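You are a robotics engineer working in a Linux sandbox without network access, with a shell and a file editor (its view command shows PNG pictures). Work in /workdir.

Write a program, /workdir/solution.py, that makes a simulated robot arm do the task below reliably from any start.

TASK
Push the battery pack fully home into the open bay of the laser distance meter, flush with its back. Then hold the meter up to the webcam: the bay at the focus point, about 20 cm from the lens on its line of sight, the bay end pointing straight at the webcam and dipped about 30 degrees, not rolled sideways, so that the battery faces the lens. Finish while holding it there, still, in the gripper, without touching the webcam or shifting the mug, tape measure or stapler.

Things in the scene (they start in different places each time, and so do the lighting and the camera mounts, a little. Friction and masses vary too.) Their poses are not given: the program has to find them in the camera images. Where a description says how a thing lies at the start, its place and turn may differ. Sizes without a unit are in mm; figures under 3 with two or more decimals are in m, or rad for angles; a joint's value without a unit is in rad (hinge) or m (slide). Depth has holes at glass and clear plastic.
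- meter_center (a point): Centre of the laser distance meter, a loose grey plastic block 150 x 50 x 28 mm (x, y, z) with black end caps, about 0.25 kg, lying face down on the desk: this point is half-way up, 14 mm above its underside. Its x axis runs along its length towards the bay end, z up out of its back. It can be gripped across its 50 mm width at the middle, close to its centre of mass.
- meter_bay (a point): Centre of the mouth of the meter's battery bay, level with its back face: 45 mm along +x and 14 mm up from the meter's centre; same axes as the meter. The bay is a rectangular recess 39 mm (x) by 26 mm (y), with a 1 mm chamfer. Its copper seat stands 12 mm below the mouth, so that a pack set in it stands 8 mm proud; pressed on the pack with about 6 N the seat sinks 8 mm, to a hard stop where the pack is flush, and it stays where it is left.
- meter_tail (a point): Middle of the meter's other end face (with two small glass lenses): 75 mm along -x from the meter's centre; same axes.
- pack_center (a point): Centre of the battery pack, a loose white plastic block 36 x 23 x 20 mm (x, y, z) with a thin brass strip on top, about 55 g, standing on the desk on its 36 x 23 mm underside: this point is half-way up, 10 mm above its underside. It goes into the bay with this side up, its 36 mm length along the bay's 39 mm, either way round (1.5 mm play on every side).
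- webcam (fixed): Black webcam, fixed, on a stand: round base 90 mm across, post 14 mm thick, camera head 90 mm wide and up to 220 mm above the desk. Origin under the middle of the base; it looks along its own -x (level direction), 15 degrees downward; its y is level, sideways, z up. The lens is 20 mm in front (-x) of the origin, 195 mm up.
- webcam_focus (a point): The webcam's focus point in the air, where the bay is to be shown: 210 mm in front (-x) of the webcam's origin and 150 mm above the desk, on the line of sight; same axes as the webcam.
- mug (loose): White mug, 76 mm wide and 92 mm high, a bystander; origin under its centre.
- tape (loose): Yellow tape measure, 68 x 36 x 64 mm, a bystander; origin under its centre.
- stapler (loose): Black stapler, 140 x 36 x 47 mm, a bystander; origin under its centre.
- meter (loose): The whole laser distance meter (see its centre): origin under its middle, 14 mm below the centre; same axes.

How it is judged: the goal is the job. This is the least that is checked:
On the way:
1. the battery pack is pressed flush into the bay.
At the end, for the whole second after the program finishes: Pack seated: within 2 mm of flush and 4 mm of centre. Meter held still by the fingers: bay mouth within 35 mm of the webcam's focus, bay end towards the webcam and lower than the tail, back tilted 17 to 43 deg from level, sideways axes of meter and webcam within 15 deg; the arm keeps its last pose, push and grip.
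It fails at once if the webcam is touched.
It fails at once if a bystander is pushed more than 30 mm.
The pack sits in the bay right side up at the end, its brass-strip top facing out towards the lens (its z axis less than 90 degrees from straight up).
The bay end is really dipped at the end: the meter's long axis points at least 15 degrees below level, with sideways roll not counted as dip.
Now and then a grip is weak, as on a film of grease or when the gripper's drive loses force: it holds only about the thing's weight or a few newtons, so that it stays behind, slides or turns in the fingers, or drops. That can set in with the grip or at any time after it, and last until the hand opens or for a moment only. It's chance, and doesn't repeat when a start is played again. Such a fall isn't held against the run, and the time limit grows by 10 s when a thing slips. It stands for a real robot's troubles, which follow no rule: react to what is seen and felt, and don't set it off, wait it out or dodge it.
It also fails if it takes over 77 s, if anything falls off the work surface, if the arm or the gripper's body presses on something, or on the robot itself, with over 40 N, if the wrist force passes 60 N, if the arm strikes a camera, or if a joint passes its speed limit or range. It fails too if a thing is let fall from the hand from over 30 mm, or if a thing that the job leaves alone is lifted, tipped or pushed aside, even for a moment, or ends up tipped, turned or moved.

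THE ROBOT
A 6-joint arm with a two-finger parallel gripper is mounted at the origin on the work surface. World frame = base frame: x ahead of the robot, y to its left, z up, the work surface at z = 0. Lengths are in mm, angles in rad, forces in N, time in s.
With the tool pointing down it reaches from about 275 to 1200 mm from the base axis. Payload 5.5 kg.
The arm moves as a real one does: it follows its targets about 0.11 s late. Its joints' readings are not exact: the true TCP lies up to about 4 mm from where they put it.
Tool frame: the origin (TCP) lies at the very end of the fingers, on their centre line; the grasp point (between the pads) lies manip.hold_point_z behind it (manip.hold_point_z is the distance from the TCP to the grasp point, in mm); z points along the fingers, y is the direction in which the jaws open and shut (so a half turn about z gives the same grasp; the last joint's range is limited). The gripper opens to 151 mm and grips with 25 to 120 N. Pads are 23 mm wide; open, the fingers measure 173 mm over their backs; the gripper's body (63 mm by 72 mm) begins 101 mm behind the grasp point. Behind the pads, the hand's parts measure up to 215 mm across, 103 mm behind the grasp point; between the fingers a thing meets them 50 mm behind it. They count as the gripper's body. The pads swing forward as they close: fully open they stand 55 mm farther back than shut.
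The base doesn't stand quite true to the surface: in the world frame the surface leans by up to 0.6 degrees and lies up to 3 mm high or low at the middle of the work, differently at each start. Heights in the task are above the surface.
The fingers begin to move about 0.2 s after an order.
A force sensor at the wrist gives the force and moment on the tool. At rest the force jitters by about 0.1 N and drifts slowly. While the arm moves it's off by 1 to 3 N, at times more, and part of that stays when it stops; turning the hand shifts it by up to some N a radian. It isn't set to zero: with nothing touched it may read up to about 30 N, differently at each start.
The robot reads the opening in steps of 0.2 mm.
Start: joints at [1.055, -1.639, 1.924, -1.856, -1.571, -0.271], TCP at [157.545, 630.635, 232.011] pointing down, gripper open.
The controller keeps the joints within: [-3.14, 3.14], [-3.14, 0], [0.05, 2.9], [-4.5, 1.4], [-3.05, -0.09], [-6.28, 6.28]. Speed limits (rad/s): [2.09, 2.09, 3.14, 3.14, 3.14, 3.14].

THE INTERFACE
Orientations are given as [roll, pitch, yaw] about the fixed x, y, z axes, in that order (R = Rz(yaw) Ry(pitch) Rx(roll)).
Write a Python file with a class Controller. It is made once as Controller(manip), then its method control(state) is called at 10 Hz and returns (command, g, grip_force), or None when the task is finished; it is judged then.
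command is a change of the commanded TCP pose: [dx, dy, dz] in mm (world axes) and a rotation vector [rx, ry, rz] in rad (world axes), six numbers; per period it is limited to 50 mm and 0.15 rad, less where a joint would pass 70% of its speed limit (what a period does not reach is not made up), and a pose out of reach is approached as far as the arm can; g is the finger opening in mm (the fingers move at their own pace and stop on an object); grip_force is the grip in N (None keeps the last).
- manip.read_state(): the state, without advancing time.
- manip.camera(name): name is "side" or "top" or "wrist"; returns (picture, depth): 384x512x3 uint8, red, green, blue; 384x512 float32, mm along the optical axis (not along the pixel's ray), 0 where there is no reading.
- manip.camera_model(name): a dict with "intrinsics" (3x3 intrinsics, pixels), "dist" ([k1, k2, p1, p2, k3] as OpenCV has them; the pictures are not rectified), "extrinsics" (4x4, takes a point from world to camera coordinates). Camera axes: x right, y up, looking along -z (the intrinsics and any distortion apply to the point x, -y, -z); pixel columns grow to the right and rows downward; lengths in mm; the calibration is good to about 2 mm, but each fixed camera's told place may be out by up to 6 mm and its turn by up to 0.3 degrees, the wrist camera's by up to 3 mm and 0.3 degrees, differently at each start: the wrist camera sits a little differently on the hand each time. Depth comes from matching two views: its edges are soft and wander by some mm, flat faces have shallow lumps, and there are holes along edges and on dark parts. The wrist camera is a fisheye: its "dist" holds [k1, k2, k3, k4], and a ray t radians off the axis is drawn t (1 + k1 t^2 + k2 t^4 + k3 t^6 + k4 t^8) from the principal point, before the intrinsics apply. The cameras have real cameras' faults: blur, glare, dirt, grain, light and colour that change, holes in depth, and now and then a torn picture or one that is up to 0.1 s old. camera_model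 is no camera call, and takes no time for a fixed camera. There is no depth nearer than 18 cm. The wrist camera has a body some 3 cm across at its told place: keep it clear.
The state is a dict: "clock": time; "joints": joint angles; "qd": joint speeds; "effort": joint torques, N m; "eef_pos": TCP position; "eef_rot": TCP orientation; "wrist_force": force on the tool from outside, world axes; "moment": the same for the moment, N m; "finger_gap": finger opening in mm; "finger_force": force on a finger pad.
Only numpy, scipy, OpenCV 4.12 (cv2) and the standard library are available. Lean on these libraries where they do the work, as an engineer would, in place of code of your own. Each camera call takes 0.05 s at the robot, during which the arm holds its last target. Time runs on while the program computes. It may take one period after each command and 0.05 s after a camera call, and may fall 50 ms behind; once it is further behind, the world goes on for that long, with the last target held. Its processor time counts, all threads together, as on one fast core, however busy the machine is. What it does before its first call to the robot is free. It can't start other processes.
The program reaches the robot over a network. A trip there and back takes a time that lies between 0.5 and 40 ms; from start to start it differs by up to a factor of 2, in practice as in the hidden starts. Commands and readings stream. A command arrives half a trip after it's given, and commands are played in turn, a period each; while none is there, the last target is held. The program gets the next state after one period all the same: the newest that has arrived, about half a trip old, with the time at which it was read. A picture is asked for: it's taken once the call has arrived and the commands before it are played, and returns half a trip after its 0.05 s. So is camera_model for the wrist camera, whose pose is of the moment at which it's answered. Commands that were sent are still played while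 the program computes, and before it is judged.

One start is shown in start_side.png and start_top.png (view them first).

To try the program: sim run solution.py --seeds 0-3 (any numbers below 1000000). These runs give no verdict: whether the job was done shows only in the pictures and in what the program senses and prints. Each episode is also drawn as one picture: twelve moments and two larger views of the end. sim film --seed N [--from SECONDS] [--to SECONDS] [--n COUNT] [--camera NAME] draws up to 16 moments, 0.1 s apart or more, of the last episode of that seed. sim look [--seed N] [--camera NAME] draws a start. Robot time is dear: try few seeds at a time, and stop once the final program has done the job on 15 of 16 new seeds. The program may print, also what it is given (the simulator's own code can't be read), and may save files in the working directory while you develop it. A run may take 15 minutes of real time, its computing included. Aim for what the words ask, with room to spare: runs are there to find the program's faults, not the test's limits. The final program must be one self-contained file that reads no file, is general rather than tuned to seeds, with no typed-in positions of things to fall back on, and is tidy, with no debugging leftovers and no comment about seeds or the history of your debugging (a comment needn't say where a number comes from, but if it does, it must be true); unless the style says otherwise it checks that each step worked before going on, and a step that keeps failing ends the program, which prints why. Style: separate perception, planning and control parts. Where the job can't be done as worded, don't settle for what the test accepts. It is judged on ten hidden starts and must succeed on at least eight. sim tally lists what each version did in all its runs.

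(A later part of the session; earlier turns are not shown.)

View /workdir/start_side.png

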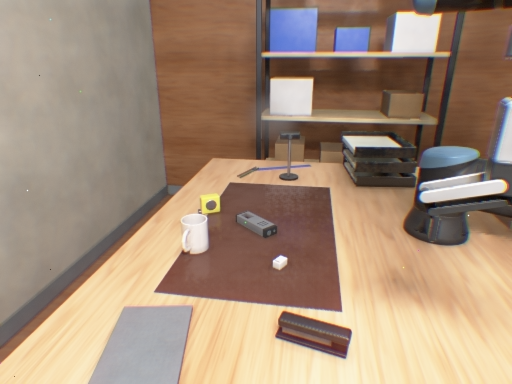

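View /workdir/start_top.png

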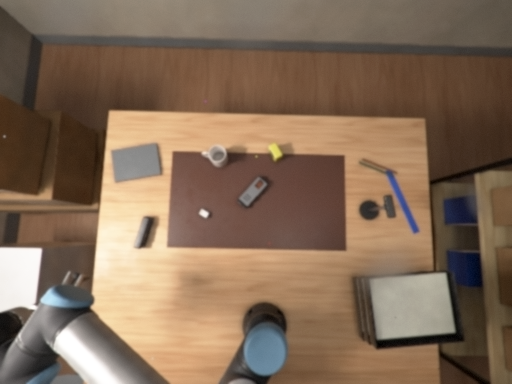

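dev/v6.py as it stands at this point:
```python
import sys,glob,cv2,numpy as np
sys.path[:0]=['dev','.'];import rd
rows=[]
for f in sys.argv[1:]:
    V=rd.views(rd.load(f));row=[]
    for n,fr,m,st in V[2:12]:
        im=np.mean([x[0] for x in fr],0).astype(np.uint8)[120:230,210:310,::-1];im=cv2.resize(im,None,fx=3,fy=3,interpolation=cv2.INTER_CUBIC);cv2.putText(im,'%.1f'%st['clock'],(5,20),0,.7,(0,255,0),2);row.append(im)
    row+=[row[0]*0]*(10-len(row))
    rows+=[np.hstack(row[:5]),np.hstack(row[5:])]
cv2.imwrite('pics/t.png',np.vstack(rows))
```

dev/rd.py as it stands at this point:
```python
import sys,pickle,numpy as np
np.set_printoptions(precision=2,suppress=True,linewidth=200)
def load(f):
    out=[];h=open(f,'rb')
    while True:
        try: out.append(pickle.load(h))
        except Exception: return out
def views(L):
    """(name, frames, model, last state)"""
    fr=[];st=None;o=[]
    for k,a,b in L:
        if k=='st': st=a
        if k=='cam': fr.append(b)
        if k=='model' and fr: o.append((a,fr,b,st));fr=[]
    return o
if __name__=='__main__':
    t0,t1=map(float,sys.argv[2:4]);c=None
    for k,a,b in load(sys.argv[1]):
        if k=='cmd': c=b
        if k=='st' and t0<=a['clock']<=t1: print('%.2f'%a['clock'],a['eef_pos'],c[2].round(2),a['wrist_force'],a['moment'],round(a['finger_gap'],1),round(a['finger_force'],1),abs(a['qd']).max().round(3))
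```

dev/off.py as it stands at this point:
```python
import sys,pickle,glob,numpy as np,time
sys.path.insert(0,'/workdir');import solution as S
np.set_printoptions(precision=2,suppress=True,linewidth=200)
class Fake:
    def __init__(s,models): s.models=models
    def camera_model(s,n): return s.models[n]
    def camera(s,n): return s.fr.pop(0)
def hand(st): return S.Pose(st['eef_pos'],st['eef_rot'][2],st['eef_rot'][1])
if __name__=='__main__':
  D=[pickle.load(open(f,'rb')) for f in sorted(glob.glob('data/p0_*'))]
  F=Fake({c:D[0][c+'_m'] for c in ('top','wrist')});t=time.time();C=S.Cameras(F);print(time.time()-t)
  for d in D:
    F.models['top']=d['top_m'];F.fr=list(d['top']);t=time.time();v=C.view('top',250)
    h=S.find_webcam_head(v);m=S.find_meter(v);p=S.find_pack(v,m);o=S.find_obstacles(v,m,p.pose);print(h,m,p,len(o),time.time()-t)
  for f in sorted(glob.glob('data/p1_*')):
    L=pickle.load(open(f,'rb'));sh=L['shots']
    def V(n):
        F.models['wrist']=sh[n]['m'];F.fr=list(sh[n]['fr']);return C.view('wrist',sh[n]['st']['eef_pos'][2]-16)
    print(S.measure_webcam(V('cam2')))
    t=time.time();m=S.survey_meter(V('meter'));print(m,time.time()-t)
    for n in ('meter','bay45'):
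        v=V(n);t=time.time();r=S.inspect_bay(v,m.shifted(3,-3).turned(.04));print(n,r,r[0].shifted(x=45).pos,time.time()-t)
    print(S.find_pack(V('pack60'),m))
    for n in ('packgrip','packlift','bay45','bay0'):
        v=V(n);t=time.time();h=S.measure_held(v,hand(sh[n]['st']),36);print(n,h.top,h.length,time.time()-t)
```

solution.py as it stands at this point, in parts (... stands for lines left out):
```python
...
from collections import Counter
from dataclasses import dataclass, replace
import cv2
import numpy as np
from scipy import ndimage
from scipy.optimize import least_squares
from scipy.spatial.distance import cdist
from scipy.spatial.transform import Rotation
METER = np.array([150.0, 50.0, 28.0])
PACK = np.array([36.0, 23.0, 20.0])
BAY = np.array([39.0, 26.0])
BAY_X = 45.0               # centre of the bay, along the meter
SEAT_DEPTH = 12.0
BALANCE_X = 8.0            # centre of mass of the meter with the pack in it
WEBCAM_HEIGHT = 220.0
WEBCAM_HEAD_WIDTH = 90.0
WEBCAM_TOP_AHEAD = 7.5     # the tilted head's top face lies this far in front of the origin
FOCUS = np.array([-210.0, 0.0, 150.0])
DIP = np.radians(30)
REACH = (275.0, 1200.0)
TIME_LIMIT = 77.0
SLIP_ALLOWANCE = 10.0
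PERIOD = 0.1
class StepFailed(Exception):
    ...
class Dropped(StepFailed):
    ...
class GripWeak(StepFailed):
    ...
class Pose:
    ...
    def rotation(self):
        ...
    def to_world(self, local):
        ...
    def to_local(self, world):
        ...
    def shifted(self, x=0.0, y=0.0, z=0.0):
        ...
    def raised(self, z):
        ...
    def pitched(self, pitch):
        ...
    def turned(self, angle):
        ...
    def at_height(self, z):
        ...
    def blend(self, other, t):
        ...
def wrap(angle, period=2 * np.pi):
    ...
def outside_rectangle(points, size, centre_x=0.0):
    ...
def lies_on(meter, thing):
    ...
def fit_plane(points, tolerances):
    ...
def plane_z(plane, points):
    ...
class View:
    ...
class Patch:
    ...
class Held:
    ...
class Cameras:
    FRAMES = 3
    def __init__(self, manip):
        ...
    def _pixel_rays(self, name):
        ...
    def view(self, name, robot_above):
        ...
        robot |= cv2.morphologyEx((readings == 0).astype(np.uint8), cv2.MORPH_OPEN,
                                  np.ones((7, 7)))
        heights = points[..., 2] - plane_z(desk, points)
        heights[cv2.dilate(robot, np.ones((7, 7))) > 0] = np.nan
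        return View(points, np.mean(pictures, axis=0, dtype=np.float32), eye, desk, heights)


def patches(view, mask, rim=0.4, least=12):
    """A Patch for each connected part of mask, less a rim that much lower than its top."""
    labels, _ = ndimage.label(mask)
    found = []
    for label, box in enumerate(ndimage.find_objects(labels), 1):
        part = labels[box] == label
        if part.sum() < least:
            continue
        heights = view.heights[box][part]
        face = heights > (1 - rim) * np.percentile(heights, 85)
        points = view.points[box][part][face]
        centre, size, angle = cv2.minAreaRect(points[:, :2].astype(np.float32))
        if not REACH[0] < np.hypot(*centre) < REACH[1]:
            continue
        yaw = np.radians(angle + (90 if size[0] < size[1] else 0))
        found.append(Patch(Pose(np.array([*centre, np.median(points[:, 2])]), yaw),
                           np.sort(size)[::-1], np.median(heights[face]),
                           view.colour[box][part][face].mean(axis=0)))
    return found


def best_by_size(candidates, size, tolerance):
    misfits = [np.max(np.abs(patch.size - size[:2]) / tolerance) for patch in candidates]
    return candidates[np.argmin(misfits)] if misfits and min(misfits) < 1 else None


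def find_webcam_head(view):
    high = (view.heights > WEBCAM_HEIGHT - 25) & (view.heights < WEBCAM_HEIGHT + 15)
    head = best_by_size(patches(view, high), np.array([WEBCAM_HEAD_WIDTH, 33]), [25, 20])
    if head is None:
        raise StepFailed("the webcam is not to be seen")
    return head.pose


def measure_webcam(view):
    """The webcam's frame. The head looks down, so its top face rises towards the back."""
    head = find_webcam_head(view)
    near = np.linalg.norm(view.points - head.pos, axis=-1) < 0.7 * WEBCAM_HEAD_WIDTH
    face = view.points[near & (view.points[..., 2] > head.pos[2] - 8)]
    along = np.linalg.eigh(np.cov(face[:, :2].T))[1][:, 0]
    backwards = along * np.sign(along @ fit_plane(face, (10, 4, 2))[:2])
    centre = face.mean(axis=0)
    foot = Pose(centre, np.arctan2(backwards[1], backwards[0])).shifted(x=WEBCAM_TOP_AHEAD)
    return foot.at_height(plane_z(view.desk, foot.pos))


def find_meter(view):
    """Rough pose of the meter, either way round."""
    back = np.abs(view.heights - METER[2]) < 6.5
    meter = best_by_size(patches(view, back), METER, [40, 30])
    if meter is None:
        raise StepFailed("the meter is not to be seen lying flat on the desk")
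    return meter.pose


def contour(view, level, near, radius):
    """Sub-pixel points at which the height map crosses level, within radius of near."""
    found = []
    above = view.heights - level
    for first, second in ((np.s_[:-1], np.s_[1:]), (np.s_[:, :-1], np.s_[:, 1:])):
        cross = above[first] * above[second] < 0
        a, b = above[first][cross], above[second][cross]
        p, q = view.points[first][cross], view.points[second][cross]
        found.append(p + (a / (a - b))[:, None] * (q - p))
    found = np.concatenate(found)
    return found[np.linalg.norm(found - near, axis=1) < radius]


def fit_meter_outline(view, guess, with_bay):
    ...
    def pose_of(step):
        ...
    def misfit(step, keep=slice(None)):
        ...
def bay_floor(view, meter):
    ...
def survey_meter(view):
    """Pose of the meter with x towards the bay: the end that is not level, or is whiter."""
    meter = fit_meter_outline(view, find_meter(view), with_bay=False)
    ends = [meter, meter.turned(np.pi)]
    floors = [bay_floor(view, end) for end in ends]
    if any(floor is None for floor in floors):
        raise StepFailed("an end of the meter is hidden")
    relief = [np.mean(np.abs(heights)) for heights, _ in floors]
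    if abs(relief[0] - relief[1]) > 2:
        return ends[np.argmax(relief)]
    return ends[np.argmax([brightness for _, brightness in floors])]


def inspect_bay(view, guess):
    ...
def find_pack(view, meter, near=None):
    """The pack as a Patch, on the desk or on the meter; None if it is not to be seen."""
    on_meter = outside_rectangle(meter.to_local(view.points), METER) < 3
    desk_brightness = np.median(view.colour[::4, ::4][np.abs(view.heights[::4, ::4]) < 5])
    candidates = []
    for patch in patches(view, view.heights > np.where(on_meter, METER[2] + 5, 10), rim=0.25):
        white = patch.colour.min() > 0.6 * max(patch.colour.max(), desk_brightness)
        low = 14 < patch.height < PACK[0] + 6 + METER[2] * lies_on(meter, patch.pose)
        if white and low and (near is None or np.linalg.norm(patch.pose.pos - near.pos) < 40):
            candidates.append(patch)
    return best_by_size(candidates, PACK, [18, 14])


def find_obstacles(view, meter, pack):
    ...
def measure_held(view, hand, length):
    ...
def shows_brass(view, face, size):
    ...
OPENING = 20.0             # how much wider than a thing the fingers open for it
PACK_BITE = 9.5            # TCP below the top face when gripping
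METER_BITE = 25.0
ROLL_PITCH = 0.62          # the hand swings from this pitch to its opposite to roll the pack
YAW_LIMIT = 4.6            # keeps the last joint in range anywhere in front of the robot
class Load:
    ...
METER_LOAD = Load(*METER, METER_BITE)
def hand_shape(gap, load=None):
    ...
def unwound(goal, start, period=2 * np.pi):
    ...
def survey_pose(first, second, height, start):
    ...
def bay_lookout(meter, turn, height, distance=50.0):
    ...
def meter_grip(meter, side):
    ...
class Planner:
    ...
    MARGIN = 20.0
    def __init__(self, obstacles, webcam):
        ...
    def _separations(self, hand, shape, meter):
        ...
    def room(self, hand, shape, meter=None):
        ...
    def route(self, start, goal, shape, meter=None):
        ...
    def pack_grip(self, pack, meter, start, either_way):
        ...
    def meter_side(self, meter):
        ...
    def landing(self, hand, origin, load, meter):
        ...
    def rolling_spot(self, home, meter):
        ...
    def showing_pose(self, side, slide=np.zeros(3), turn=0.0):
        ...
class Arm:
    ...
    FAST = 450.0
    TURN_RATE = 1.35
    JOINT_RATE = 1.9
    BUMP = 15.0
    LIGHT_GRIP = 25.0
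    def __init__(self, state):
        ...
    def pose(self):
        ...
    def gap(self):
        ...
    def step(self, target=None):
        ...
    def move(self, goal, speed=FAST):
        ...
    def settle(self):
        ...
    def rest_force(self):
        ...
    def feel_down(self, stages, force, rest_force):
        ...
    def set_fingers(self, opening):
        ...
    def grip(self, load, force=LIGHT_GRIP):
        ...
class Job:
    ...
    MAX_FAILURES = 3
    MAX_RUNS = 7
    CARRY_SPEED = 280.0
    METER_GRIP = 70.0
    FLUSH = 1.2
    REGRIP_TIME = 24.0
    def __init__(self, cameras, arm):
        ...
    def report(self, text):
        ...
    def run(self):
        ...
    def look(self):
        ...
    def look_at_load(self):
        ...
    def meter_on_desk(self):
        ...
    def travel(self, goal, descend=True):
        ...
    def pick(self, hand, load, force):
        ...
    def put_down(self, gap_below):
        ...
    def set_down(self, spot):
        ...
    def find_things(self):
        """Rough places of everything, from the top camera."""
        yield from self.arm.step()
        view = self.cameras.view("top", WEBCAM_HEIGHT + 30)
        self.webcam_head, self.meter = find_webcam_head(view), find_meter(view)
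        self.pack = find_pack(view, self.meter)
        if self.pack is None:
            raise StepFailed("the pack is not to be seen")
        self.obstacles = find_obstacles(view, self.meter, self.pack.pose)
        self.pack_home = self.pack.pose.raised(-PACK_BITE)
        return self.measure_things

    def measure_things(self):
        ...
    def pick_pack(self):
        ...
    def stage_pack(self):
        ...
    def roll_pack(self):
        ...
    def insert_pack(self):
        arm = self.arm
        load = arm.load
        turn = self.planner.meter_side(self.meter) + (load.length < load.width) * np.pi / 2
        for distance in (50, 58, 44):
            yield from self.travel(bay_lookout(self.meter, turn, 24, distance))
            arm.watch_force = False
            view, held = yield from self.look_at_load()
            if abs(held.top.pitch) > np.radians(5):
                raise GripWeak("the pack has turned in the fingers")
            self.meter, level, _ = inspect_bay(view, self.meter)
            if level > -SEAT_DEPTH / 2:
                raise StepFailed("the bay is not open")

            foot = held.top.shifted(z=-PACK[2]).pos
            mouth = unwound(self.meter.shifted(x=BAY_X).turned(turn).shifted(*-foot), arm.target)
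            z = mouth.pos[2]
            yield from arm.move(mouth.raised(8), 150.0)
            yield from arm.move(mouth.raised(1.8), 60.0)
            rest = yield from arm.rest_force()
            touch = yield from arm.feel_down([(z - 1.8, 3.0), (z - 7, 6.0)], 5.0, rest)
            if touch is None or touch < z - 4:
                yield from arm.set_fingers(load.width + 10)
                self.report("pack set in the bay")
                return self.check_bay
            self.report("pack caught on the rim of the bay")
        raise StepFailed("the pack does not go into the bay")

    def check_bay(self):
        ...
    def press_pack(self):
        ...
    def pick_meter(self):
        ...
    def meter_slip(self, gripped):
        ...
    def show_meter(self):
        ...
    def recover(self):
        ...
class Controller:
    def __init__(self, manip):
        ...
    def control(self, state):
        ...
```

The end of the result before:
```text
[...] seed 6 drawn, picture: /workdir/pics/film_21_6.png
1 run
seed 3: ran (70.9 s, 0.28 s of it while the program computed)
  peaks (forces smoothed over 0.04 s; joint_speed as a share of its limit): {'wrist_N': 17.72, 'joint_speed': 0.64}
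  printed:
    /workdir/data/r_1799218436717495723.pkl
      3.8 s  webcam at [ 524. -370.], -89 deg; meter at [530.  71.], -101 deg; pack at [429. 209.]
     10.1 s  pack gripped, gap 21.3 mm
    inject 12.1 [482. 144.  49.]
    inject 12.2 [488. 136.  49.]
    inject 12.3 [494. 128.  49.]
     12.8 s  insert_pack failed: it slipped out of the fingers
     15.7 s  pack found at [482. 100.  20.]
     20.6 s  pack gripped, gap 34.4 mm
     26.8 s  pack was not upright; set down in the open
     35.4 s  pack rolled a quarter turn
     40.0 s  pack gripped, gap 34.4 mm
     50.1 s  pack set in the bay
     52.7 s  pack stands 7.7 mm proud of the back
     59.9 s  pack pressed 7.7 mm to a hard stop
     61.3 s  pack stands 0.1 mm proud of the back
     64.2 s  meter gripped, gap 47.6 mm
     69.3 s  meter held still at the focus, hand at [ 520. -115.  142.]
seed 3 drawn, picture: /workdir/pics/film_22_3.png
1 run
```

```bash
cd /workdir; python3 dev/v6.py data/r_1799218436717495723.pkl; cat > dev/v7.py <<'E'
import sys,glob,cv2,numpy as np
sys.path[:0]=['dev','.'];import rd,off,solution as S
L=rd.load(sys.argv[1]);V=rd.views(L)
F=off.Fake({n:m for k,n,m in L if k=='model'});C=S.Cameras(F);ims=[]
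for n,fr,m,st in V[:2]:
    if n!='top': continue
    F.models[n]=m;F.fr=list(fr);v=C.view('top',250)
    print([(p.pose.pos.round(),p.size.round(),round(p.height)) for p in S.patches(v,np.abs(v.heights-28)<6.5)])
    im=cv2.applyColorMap(np.clip((np.nan_to_num(v.heights)+10)*255/60,0,255).astype(np.uint8),cv2.COLORMAP_TURBO);im[np.isnan(v.heights)]=0
    ims.append(cv2.resize(im[130:260,130:410],None,fx=4,fy=4,interpolation=cv2.INTER_NEAREST))
cv2.imwrite('pics/u.png',np.vstack(ims))
E
python3 dev/v7.py data/r_1799218329136980047.pkl
```

View /workdir/pics/t.png

View /workdir/pics/u.png

```text
[(array([539.,  67.,  24.]), array([46., 37.]), 24), (array([514.,  -8.,  28.]), array([100.,  47.]), 27), (array([ 164., -393.,   33.]), array([51.,  2.]), 29), (array([  29., -407.,   33.]), array([66.,  4.]), 28)]
[(array([520.,  15.,  26.]), array([148.,  46.]), 26), (array([302., 451.,  27.]), array([59.,  4.]), 26), (array([ 142., -397.,   32.]), array([87.,  4.]), 29), (array([  74., -405.,   34.]), array([46.,  8.]), 30), (array([  22., -406.,   34.]), array([40.,  2.]), 29)]
```

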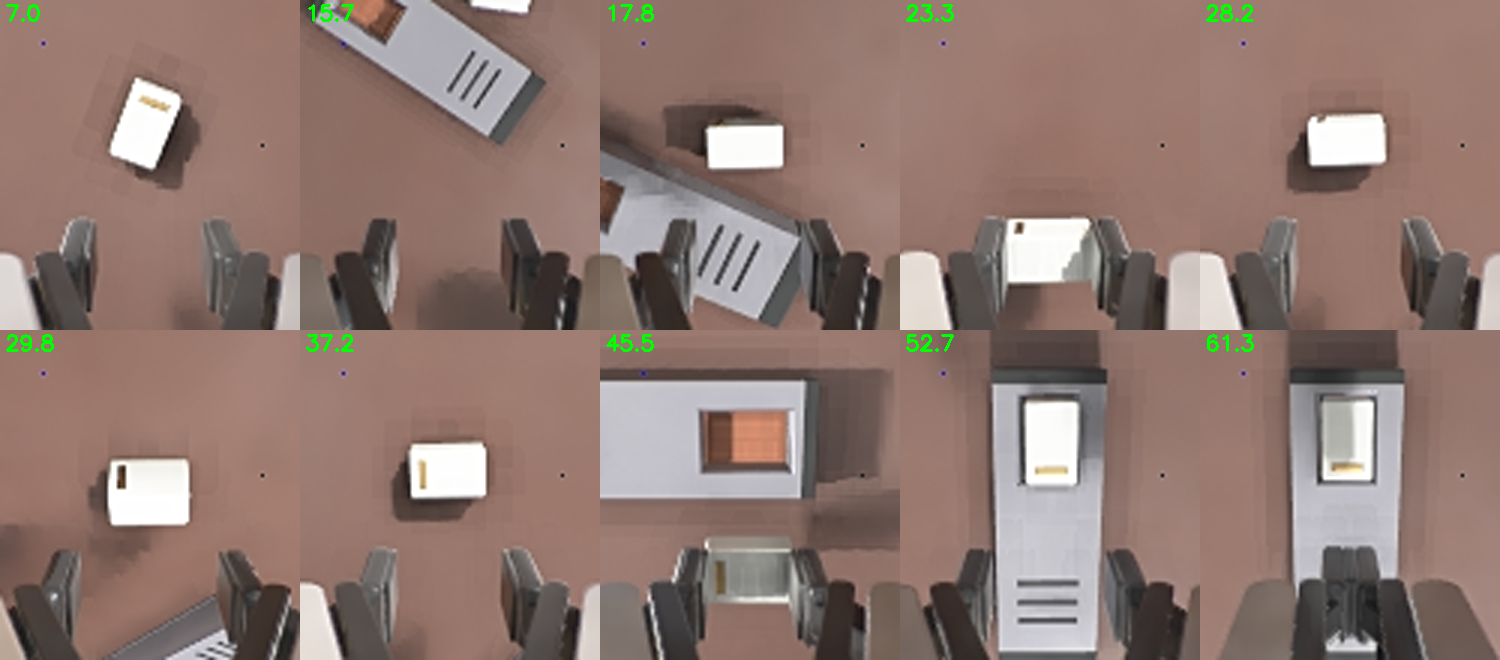

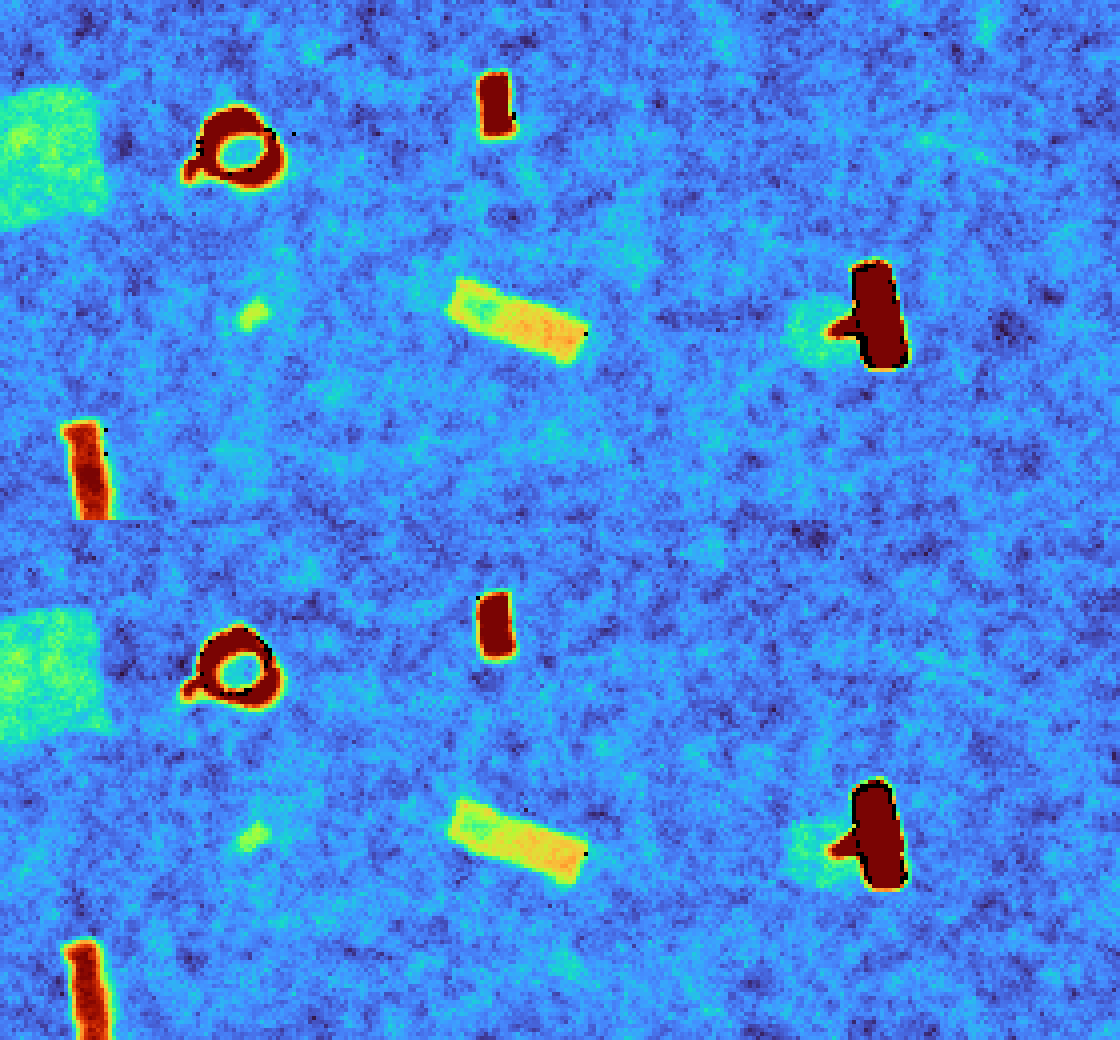

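```bash
cd /workdir; python3 - <<'E'
s=open('solution.py').read()
def rep(a,b):
    global s
    assert s.count(a)==1,(s.count(a),a)
    s=s.replace(a,b)
def between(a,b,new):
    global s
    i=s.index(a);j=s.index(b,i);s=s[:i]+new+s[j:]
between('def best_by_size','def measure_webcam','''def of_size(candidates, size, tolerance):
    """The candidates whose length and width are within tolerance of size, the closest first."""
    def misfit(patch):
        return np.max(np.abs(patch.size - size[:2]) / tolerance)
    return sorted((patch for patch in candidates if misfit(patch) < 1), key=misfit)


def find_webcam_head(view):
    high = (view.heights > WEBCAM_HEIGHT - 25) & (view.heights < WEBCAM_HEIGHT + 15)
    heads = of_size(patches(view, high, rim=0.4), WEBCAM_HEAD, [30, 25])
    if not heads:
        raise StepFailed("the webcam is not to be seen")
    return heads[0].pose


''')
rep("WEBCAM_HEAD_WIDTH = 90.0","WEBCAM_HEAD = np.array([90.0, 35.0])")
rep("0.7 * WEBCAM_HEAD_WIDTH","0.7 * WEBCAM_HEAD[0]")
rep("def patches(view, mask, rim=0.4, least=12):","def patches(view, mask, rim):")
rep("if part.sum() < least:","if part.sum() < 12:")
rep('''"""A Patch for each connected part of mask, less a rim that much lower than its top."""''','''"""A Patch for each connected part of mask; rim is the share of its height that counts as top."""''')
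between('def find_meter','def contour','''def find_meter(view, cut):
    """Rough pose of the meter, either way round, from what stands higher than cut."""
    blocks = [patch for patch in patches(view, view.heights > cut, rim=0.6)
              if abs(patch.height - METER[2]) < 8]
    meters = of_size(blocks, METER, [40, 30])
    if not meters:
        raise StepFailed("the meter is not to be seen lying flat on the desk")
    return meters[0].pose


''')
rep("fit_meter_outline(view, find_meter(view), with_bay=False)","fit_meter_outline(view, find_meter(view, cut=PACK[1] + 1), with_bay=False)")
rep("find_webcam_head(view), find_meter(view)","find_webcam_head(view), find_meter(view, cut=METER[2] / 2)")
rep("low = 14 < patch.height","low = 12 < patch.height")
rep("    return best_by_size(candidates, PACK, [18, 14])\n","    return max(of_size(candidates, PACK, [18, 14]), key=lambda patch: patch.colour.min(),\n               default=None)\n")
rep('''        turn = self.planner.meter_side(self.meter) + (load.length < load.width) * np.pi / 2
''','''        turn = self.planner.meter_side(self.meter)
        if load.length < load.width:
            turn += np.pi / 2 * np.sign(wrap(arm.target.yaw - self.meter.yaw - turn))
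''')
open('solution.py','w').write(s)
E
rm data/r_*; mkdir -p data/t; cat > dev/probe2.py <<'E'
import pickle,time
class Controller:
    def __init__(s,m): s.m=m
    def control(s,st):
        pickle.dump(dict(top=[s.m.camera('top') for _ in range(6)],top_m=s.m.camera_model('top'),wrist_m=s.m.camera_model('wrist')),open('/workdir/data/t/%d.pkl'%time.time_ns(),'wb'))
E
sim run dev/probe2.py --seeds 100-129 | tail -2
cat > dev/v8.py <<'E'
import sys,glob,cv2,pickle,numpy as np
sys.path[:0]=['dev','.'];import off,solution as S
C=None;ims=[]
for i,f in enumerate(sorted(glob.glob('data/t/*'))):
    d=pickle.load(open(f,'rb'))
    if C is None: F=off.Fake({c:d[c+'_m'] for c in('top','wrist')});C=S.Cameras(F)
    F.models['top']=d['top_m'];F.fr=list(d['top']);im=np.mean([x[0] for x in d['top']],0).astype(np.uint8)[...,::-1].copy()
    r=[]
    for k in range(2):
        v=C.view('top',250)
        try:
            h=S.find_webcam_head(v);m=S.find_meter(v,14);p=S.find_pack(v,m);r.append((h,m,p));o=S.find_obstacles(v,m,p.pose)
        except Exception as e: print(i,k,'FAIL',repr(e))
    if not r: continue
    h,m,p=r[0];w=S.Pose(h.pos*[1,1,0],-np.pi/2+S.wrap(h.yaw,np.pi)).shifted(7.5);P=S.Planner(o,w)
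    st=S.Pose(np.array([500,0,200.]));g,cr=P.pack_grip(p,m,st,False)
    print(i,'cam',w.pos[:2].round(),round(np.degrees(w.yaw)),'meter',m.pos[:2].round(),'pack',p.pose.pos[:2].round(),p.size.round(),round(p.height),'diff',[round(np.linalg.norm((a-b)[:2])) for a,b in zip((h.pos,m.pos,p.pose.pos),(r[-1][0].pos,r[-1][1].pos,r[-1][2].pose.pos))],
      'room pack %.0f'%P.room(g,S.hand_shape(43),m),cr,'meter',[round(P.room(S.meter_grip(mm,0),S.hand_shape(70))) for mm in (m,m.turned(np.pi))],[P.meter_side(mm) for mm in (m,m.turned(np.pi))],'show',[round(P.room(P.showing_pose(sd),S.hand_shape(50,S.METER_LOAD))) for sd in (0,np.pi)])
    for q in (h.pos,m.pos,p.pose.pos):
        c=d['top_m']['extrinsics']@[*q,1];K=d['top_m']['intrinsics'];cv2.circle(im,(int(K[0,2]-K[0,0]*c[0]/c[2]),int(K[1,2]+K[1,1]*c[1]/c[2])),8,(0,255,0))
    ims.append(im[125:275,110:430])
cv2.imwrite('pics/t.png',np.vstack([np.hstack(ims[i:i+5]) for i in range(0,len(ims)//5*5,5)]))
E
python3 dev/v8.py
```

View /workdir/pics/t.png

```text
  peaks (forces smoothed over 0.04 s; joint_speed as a share of its limit): {'wrist_N': 0.04, 'joint_speed': 0.0}
30 run
0 cam [ 467. -421.] -100 meter [603. -91.] pack [597. 217.] [32. 20.] 17 diff [1, 2, 6] room pack 41 False meter [100, 100] [0.0, 0.0] show [38, 87]
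1 cam [ 602. -322.] -88 meter [648. -20.] pack [424. 371.] [32. 20.] 18 diff [1, 4, 0] room pack 54 False meter [20, 35] [0.0, 0.0] show [38, 87]
2 cam [ 564. -360.] -78 meter [596.   9.] pack [580. 260.] [27. 23.] 19 diff [1, 1, 3] room pack 7 False meter [40, 28] [0.0, 0.0] show [38, 87]
3 cam [ 629. -366.] -96 meter [466.  69.] pack [544. 432.] [25. 23.] 17 diff [2, 2, 2] room pack 69 False meter [100, 100] [0.0, 0.0] show [38, 87]
4 cam [ 505. -394.] -89 meter [609.  41.] pack [555. 312.] [28. 18.] 17 diff [0, 3, 1] room pack 66 False meter [67, 72] [0.0, 0.0] show [38, 87]
5 cam [ 486. -462.] -85 meter [587. 120.] pack [552. 333.] [31. 22.] 18 diff [2, 1, 2] room pack 99 False meter [25, 23] [0.0, 0.0] show [38, 87]
6 cam [ 410. -411.] -98 meter [498.   6.] pack [421. 268.] [31. 18.] 15 diff [2, 1, 3] room pack 100 False meter [100, 100] [0.0, 0.0] show [38, 87]
7 cam [ 468. -336.] -104 meter [591.  14.] pack [683. 211.] [28. 19.] 19 diff [3, 3, 5] room pack 22 False meter [62, 78] [0.0, 0.0] show [38, 85]
8 cam [ 647. -284.] -88 meter [478. -28.] pack [554. 247.] [31. 18.] 16 diff [1, 3, 3] room pack 57 False meter [100, 100] [0.0, 0.0] show [38, 59]
9 cam [ 576. -396.] -88 meter [475.  56.] pack [443. 287.] [27. 20.] 19 diff [2, 3, 2] room pack 100 False meter [100, 100] [0.0, 0.0] show [36, 82]
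10 cam [ 509. -312.] -97 meter [524.   7.] pack [399. 240.] [30. 16.] 21 diff [0, 1, 0] room pack 100 False meter [100, 100] [0.0, 0.0] show [38, 87]
11 cam [ 494. -340.] -83 meter [566. -95.] pack [637. 203.] [23. 18.] 19 diff [4, 1, 1] room pack 7 False meter [100, 89] [0.0, 0.0] show [38, 80]
12 cam [ 651. -256.] -83 meter [434. 119.] pack [502. 342.] [35. 22.] 14 diff [3, 0, 2] room pack 100 False meter [100, 100] [0.0, 0.0] show [38, 87]
13 cam [ 579. -354.] -107 meter [527.  -6.] pack [570. 287.] [23. 19.] 20 diff [4, 2, 2] room pack 68 False meter [23, 17] [0.0, 0.0] show [38, 81]
14 cam [ 542. -408.] -92 meter [569. 106.] pack [566. 283.] [31. 18.] 18 diff [1, 2, 2] room pack 45 False meter [76, 85] [0.0, 0.0] show [38, 87]
15 cam [ 468. -431.] -97 meter [596.  -0.] pack [391. 295.] [28. 15.] 18 diff [1, 2, 1] room pack 82 False meter [94, 86] [0.0, 0.0] show [38, 87]
16 cam [ 624. -334.] -102 meter [484.  14.] pack [553. 397.] [33. 15.] 16 diff [2, 0, 2] room pack 95 False meter [100, 100] [0.0, 0.0] show [38, 87]
17 cam [ 439. -271.] -98 meter [461. 107.] pack [396. 368.] [29. 19.] 19 diff [0, 1, 3] room pack 70 False meter [23, 33] [0.0, 0.0] show [38, 76]
18 cam [ 625. -281.] -80 meter [677.   8.] pack [467. 338.] [27. 18.] 18 diff [2, 2, 1] room pack 97 False meter [41, 27] [0.0, 0.0] show [38, 87]
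19 cam [ 578. -391.] -80 meter [601. -50.] pack [452. 221.] [22. 14.] 18 diff [1, 2, 0] room pack 100 False meter [53, 65] [0.0, 0.0] show [38, 87]
20 cam [ 542. -466.] -83 meter [ 519. -149.] pack [429. 417.] [30. 19.] 19 diff [0, 0, 0] room pack 51 False meter [24, 36] [0.0, 0.0] show [38, 87]
21 cam [ 473. -493.] -78 meter [614.  -8.] pack [476. 334.] [27. 13.] 20 diff [2, 1, 2] room pack 80 False meter [76, 89] [0.0, 0.0] show [38, 81]
22 cam [ 558. -403.] -88 meter [585. -41.] pack [552. 283.] [26. 17.] 18 diff [1, 1, 6] room pack 30 False meter [27, 41] [0.0, 0.0] show [38, 81]
23 cam [ 659. -269.] -99 meter [640.  36.] pack [574. 434.] [32. 15.] 17 diff [1, 2, 2] room pack 59 False meter [23, 9] [0.0, 0.0] show [38, 52]
24 cam [ 591. -319.] -99 meter [494.  94.] pack [459. 401.] [30. 18.] 20 diff [2, 1, 2] room pack 48 False meter [89, 89] [0.0, 0.0] show [38, 87]
25 cam [ 471. -310.] -82 meter [633.  22.] pack [526. 386.] [33. 18.] 18 diff [1, 1, 3] room pack 80 False meter [64, 50] [0.0, 0.0] show [37, 75]
26 cam [ 602. -309.] -100 meter [518.  16.] pack [537. 256.] [34. 19.] 17 diff [2, 1, 1] room pack 32 False meter [100, 100] [0.0, 0.0] show [38, 83]
27 cam [ 519. -315.] -92 meter [564. -72.] pack [402. 343.] [32. 20.] 16 diff [2, 3, 1] room pack 30 False meter [73, 77] [0.0, 0.0] show [38, 87]
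28 cam [ 645. -306.] -92 meter [518.  33.] pack [561. 388.] [23. 22.] 21 diff [1, 3, 4] room pack 72 False meter [100, 100] [0.0, 0.0] show [38, 87]
29 cam [ 492. -500.] -78 meter [594. 111.] pack [516. 312.] [28. 14.] 18 diff [2, 3, 3] room pack 38 False meter [74, 81] [0.0, 0.0] show [38, 84]
```

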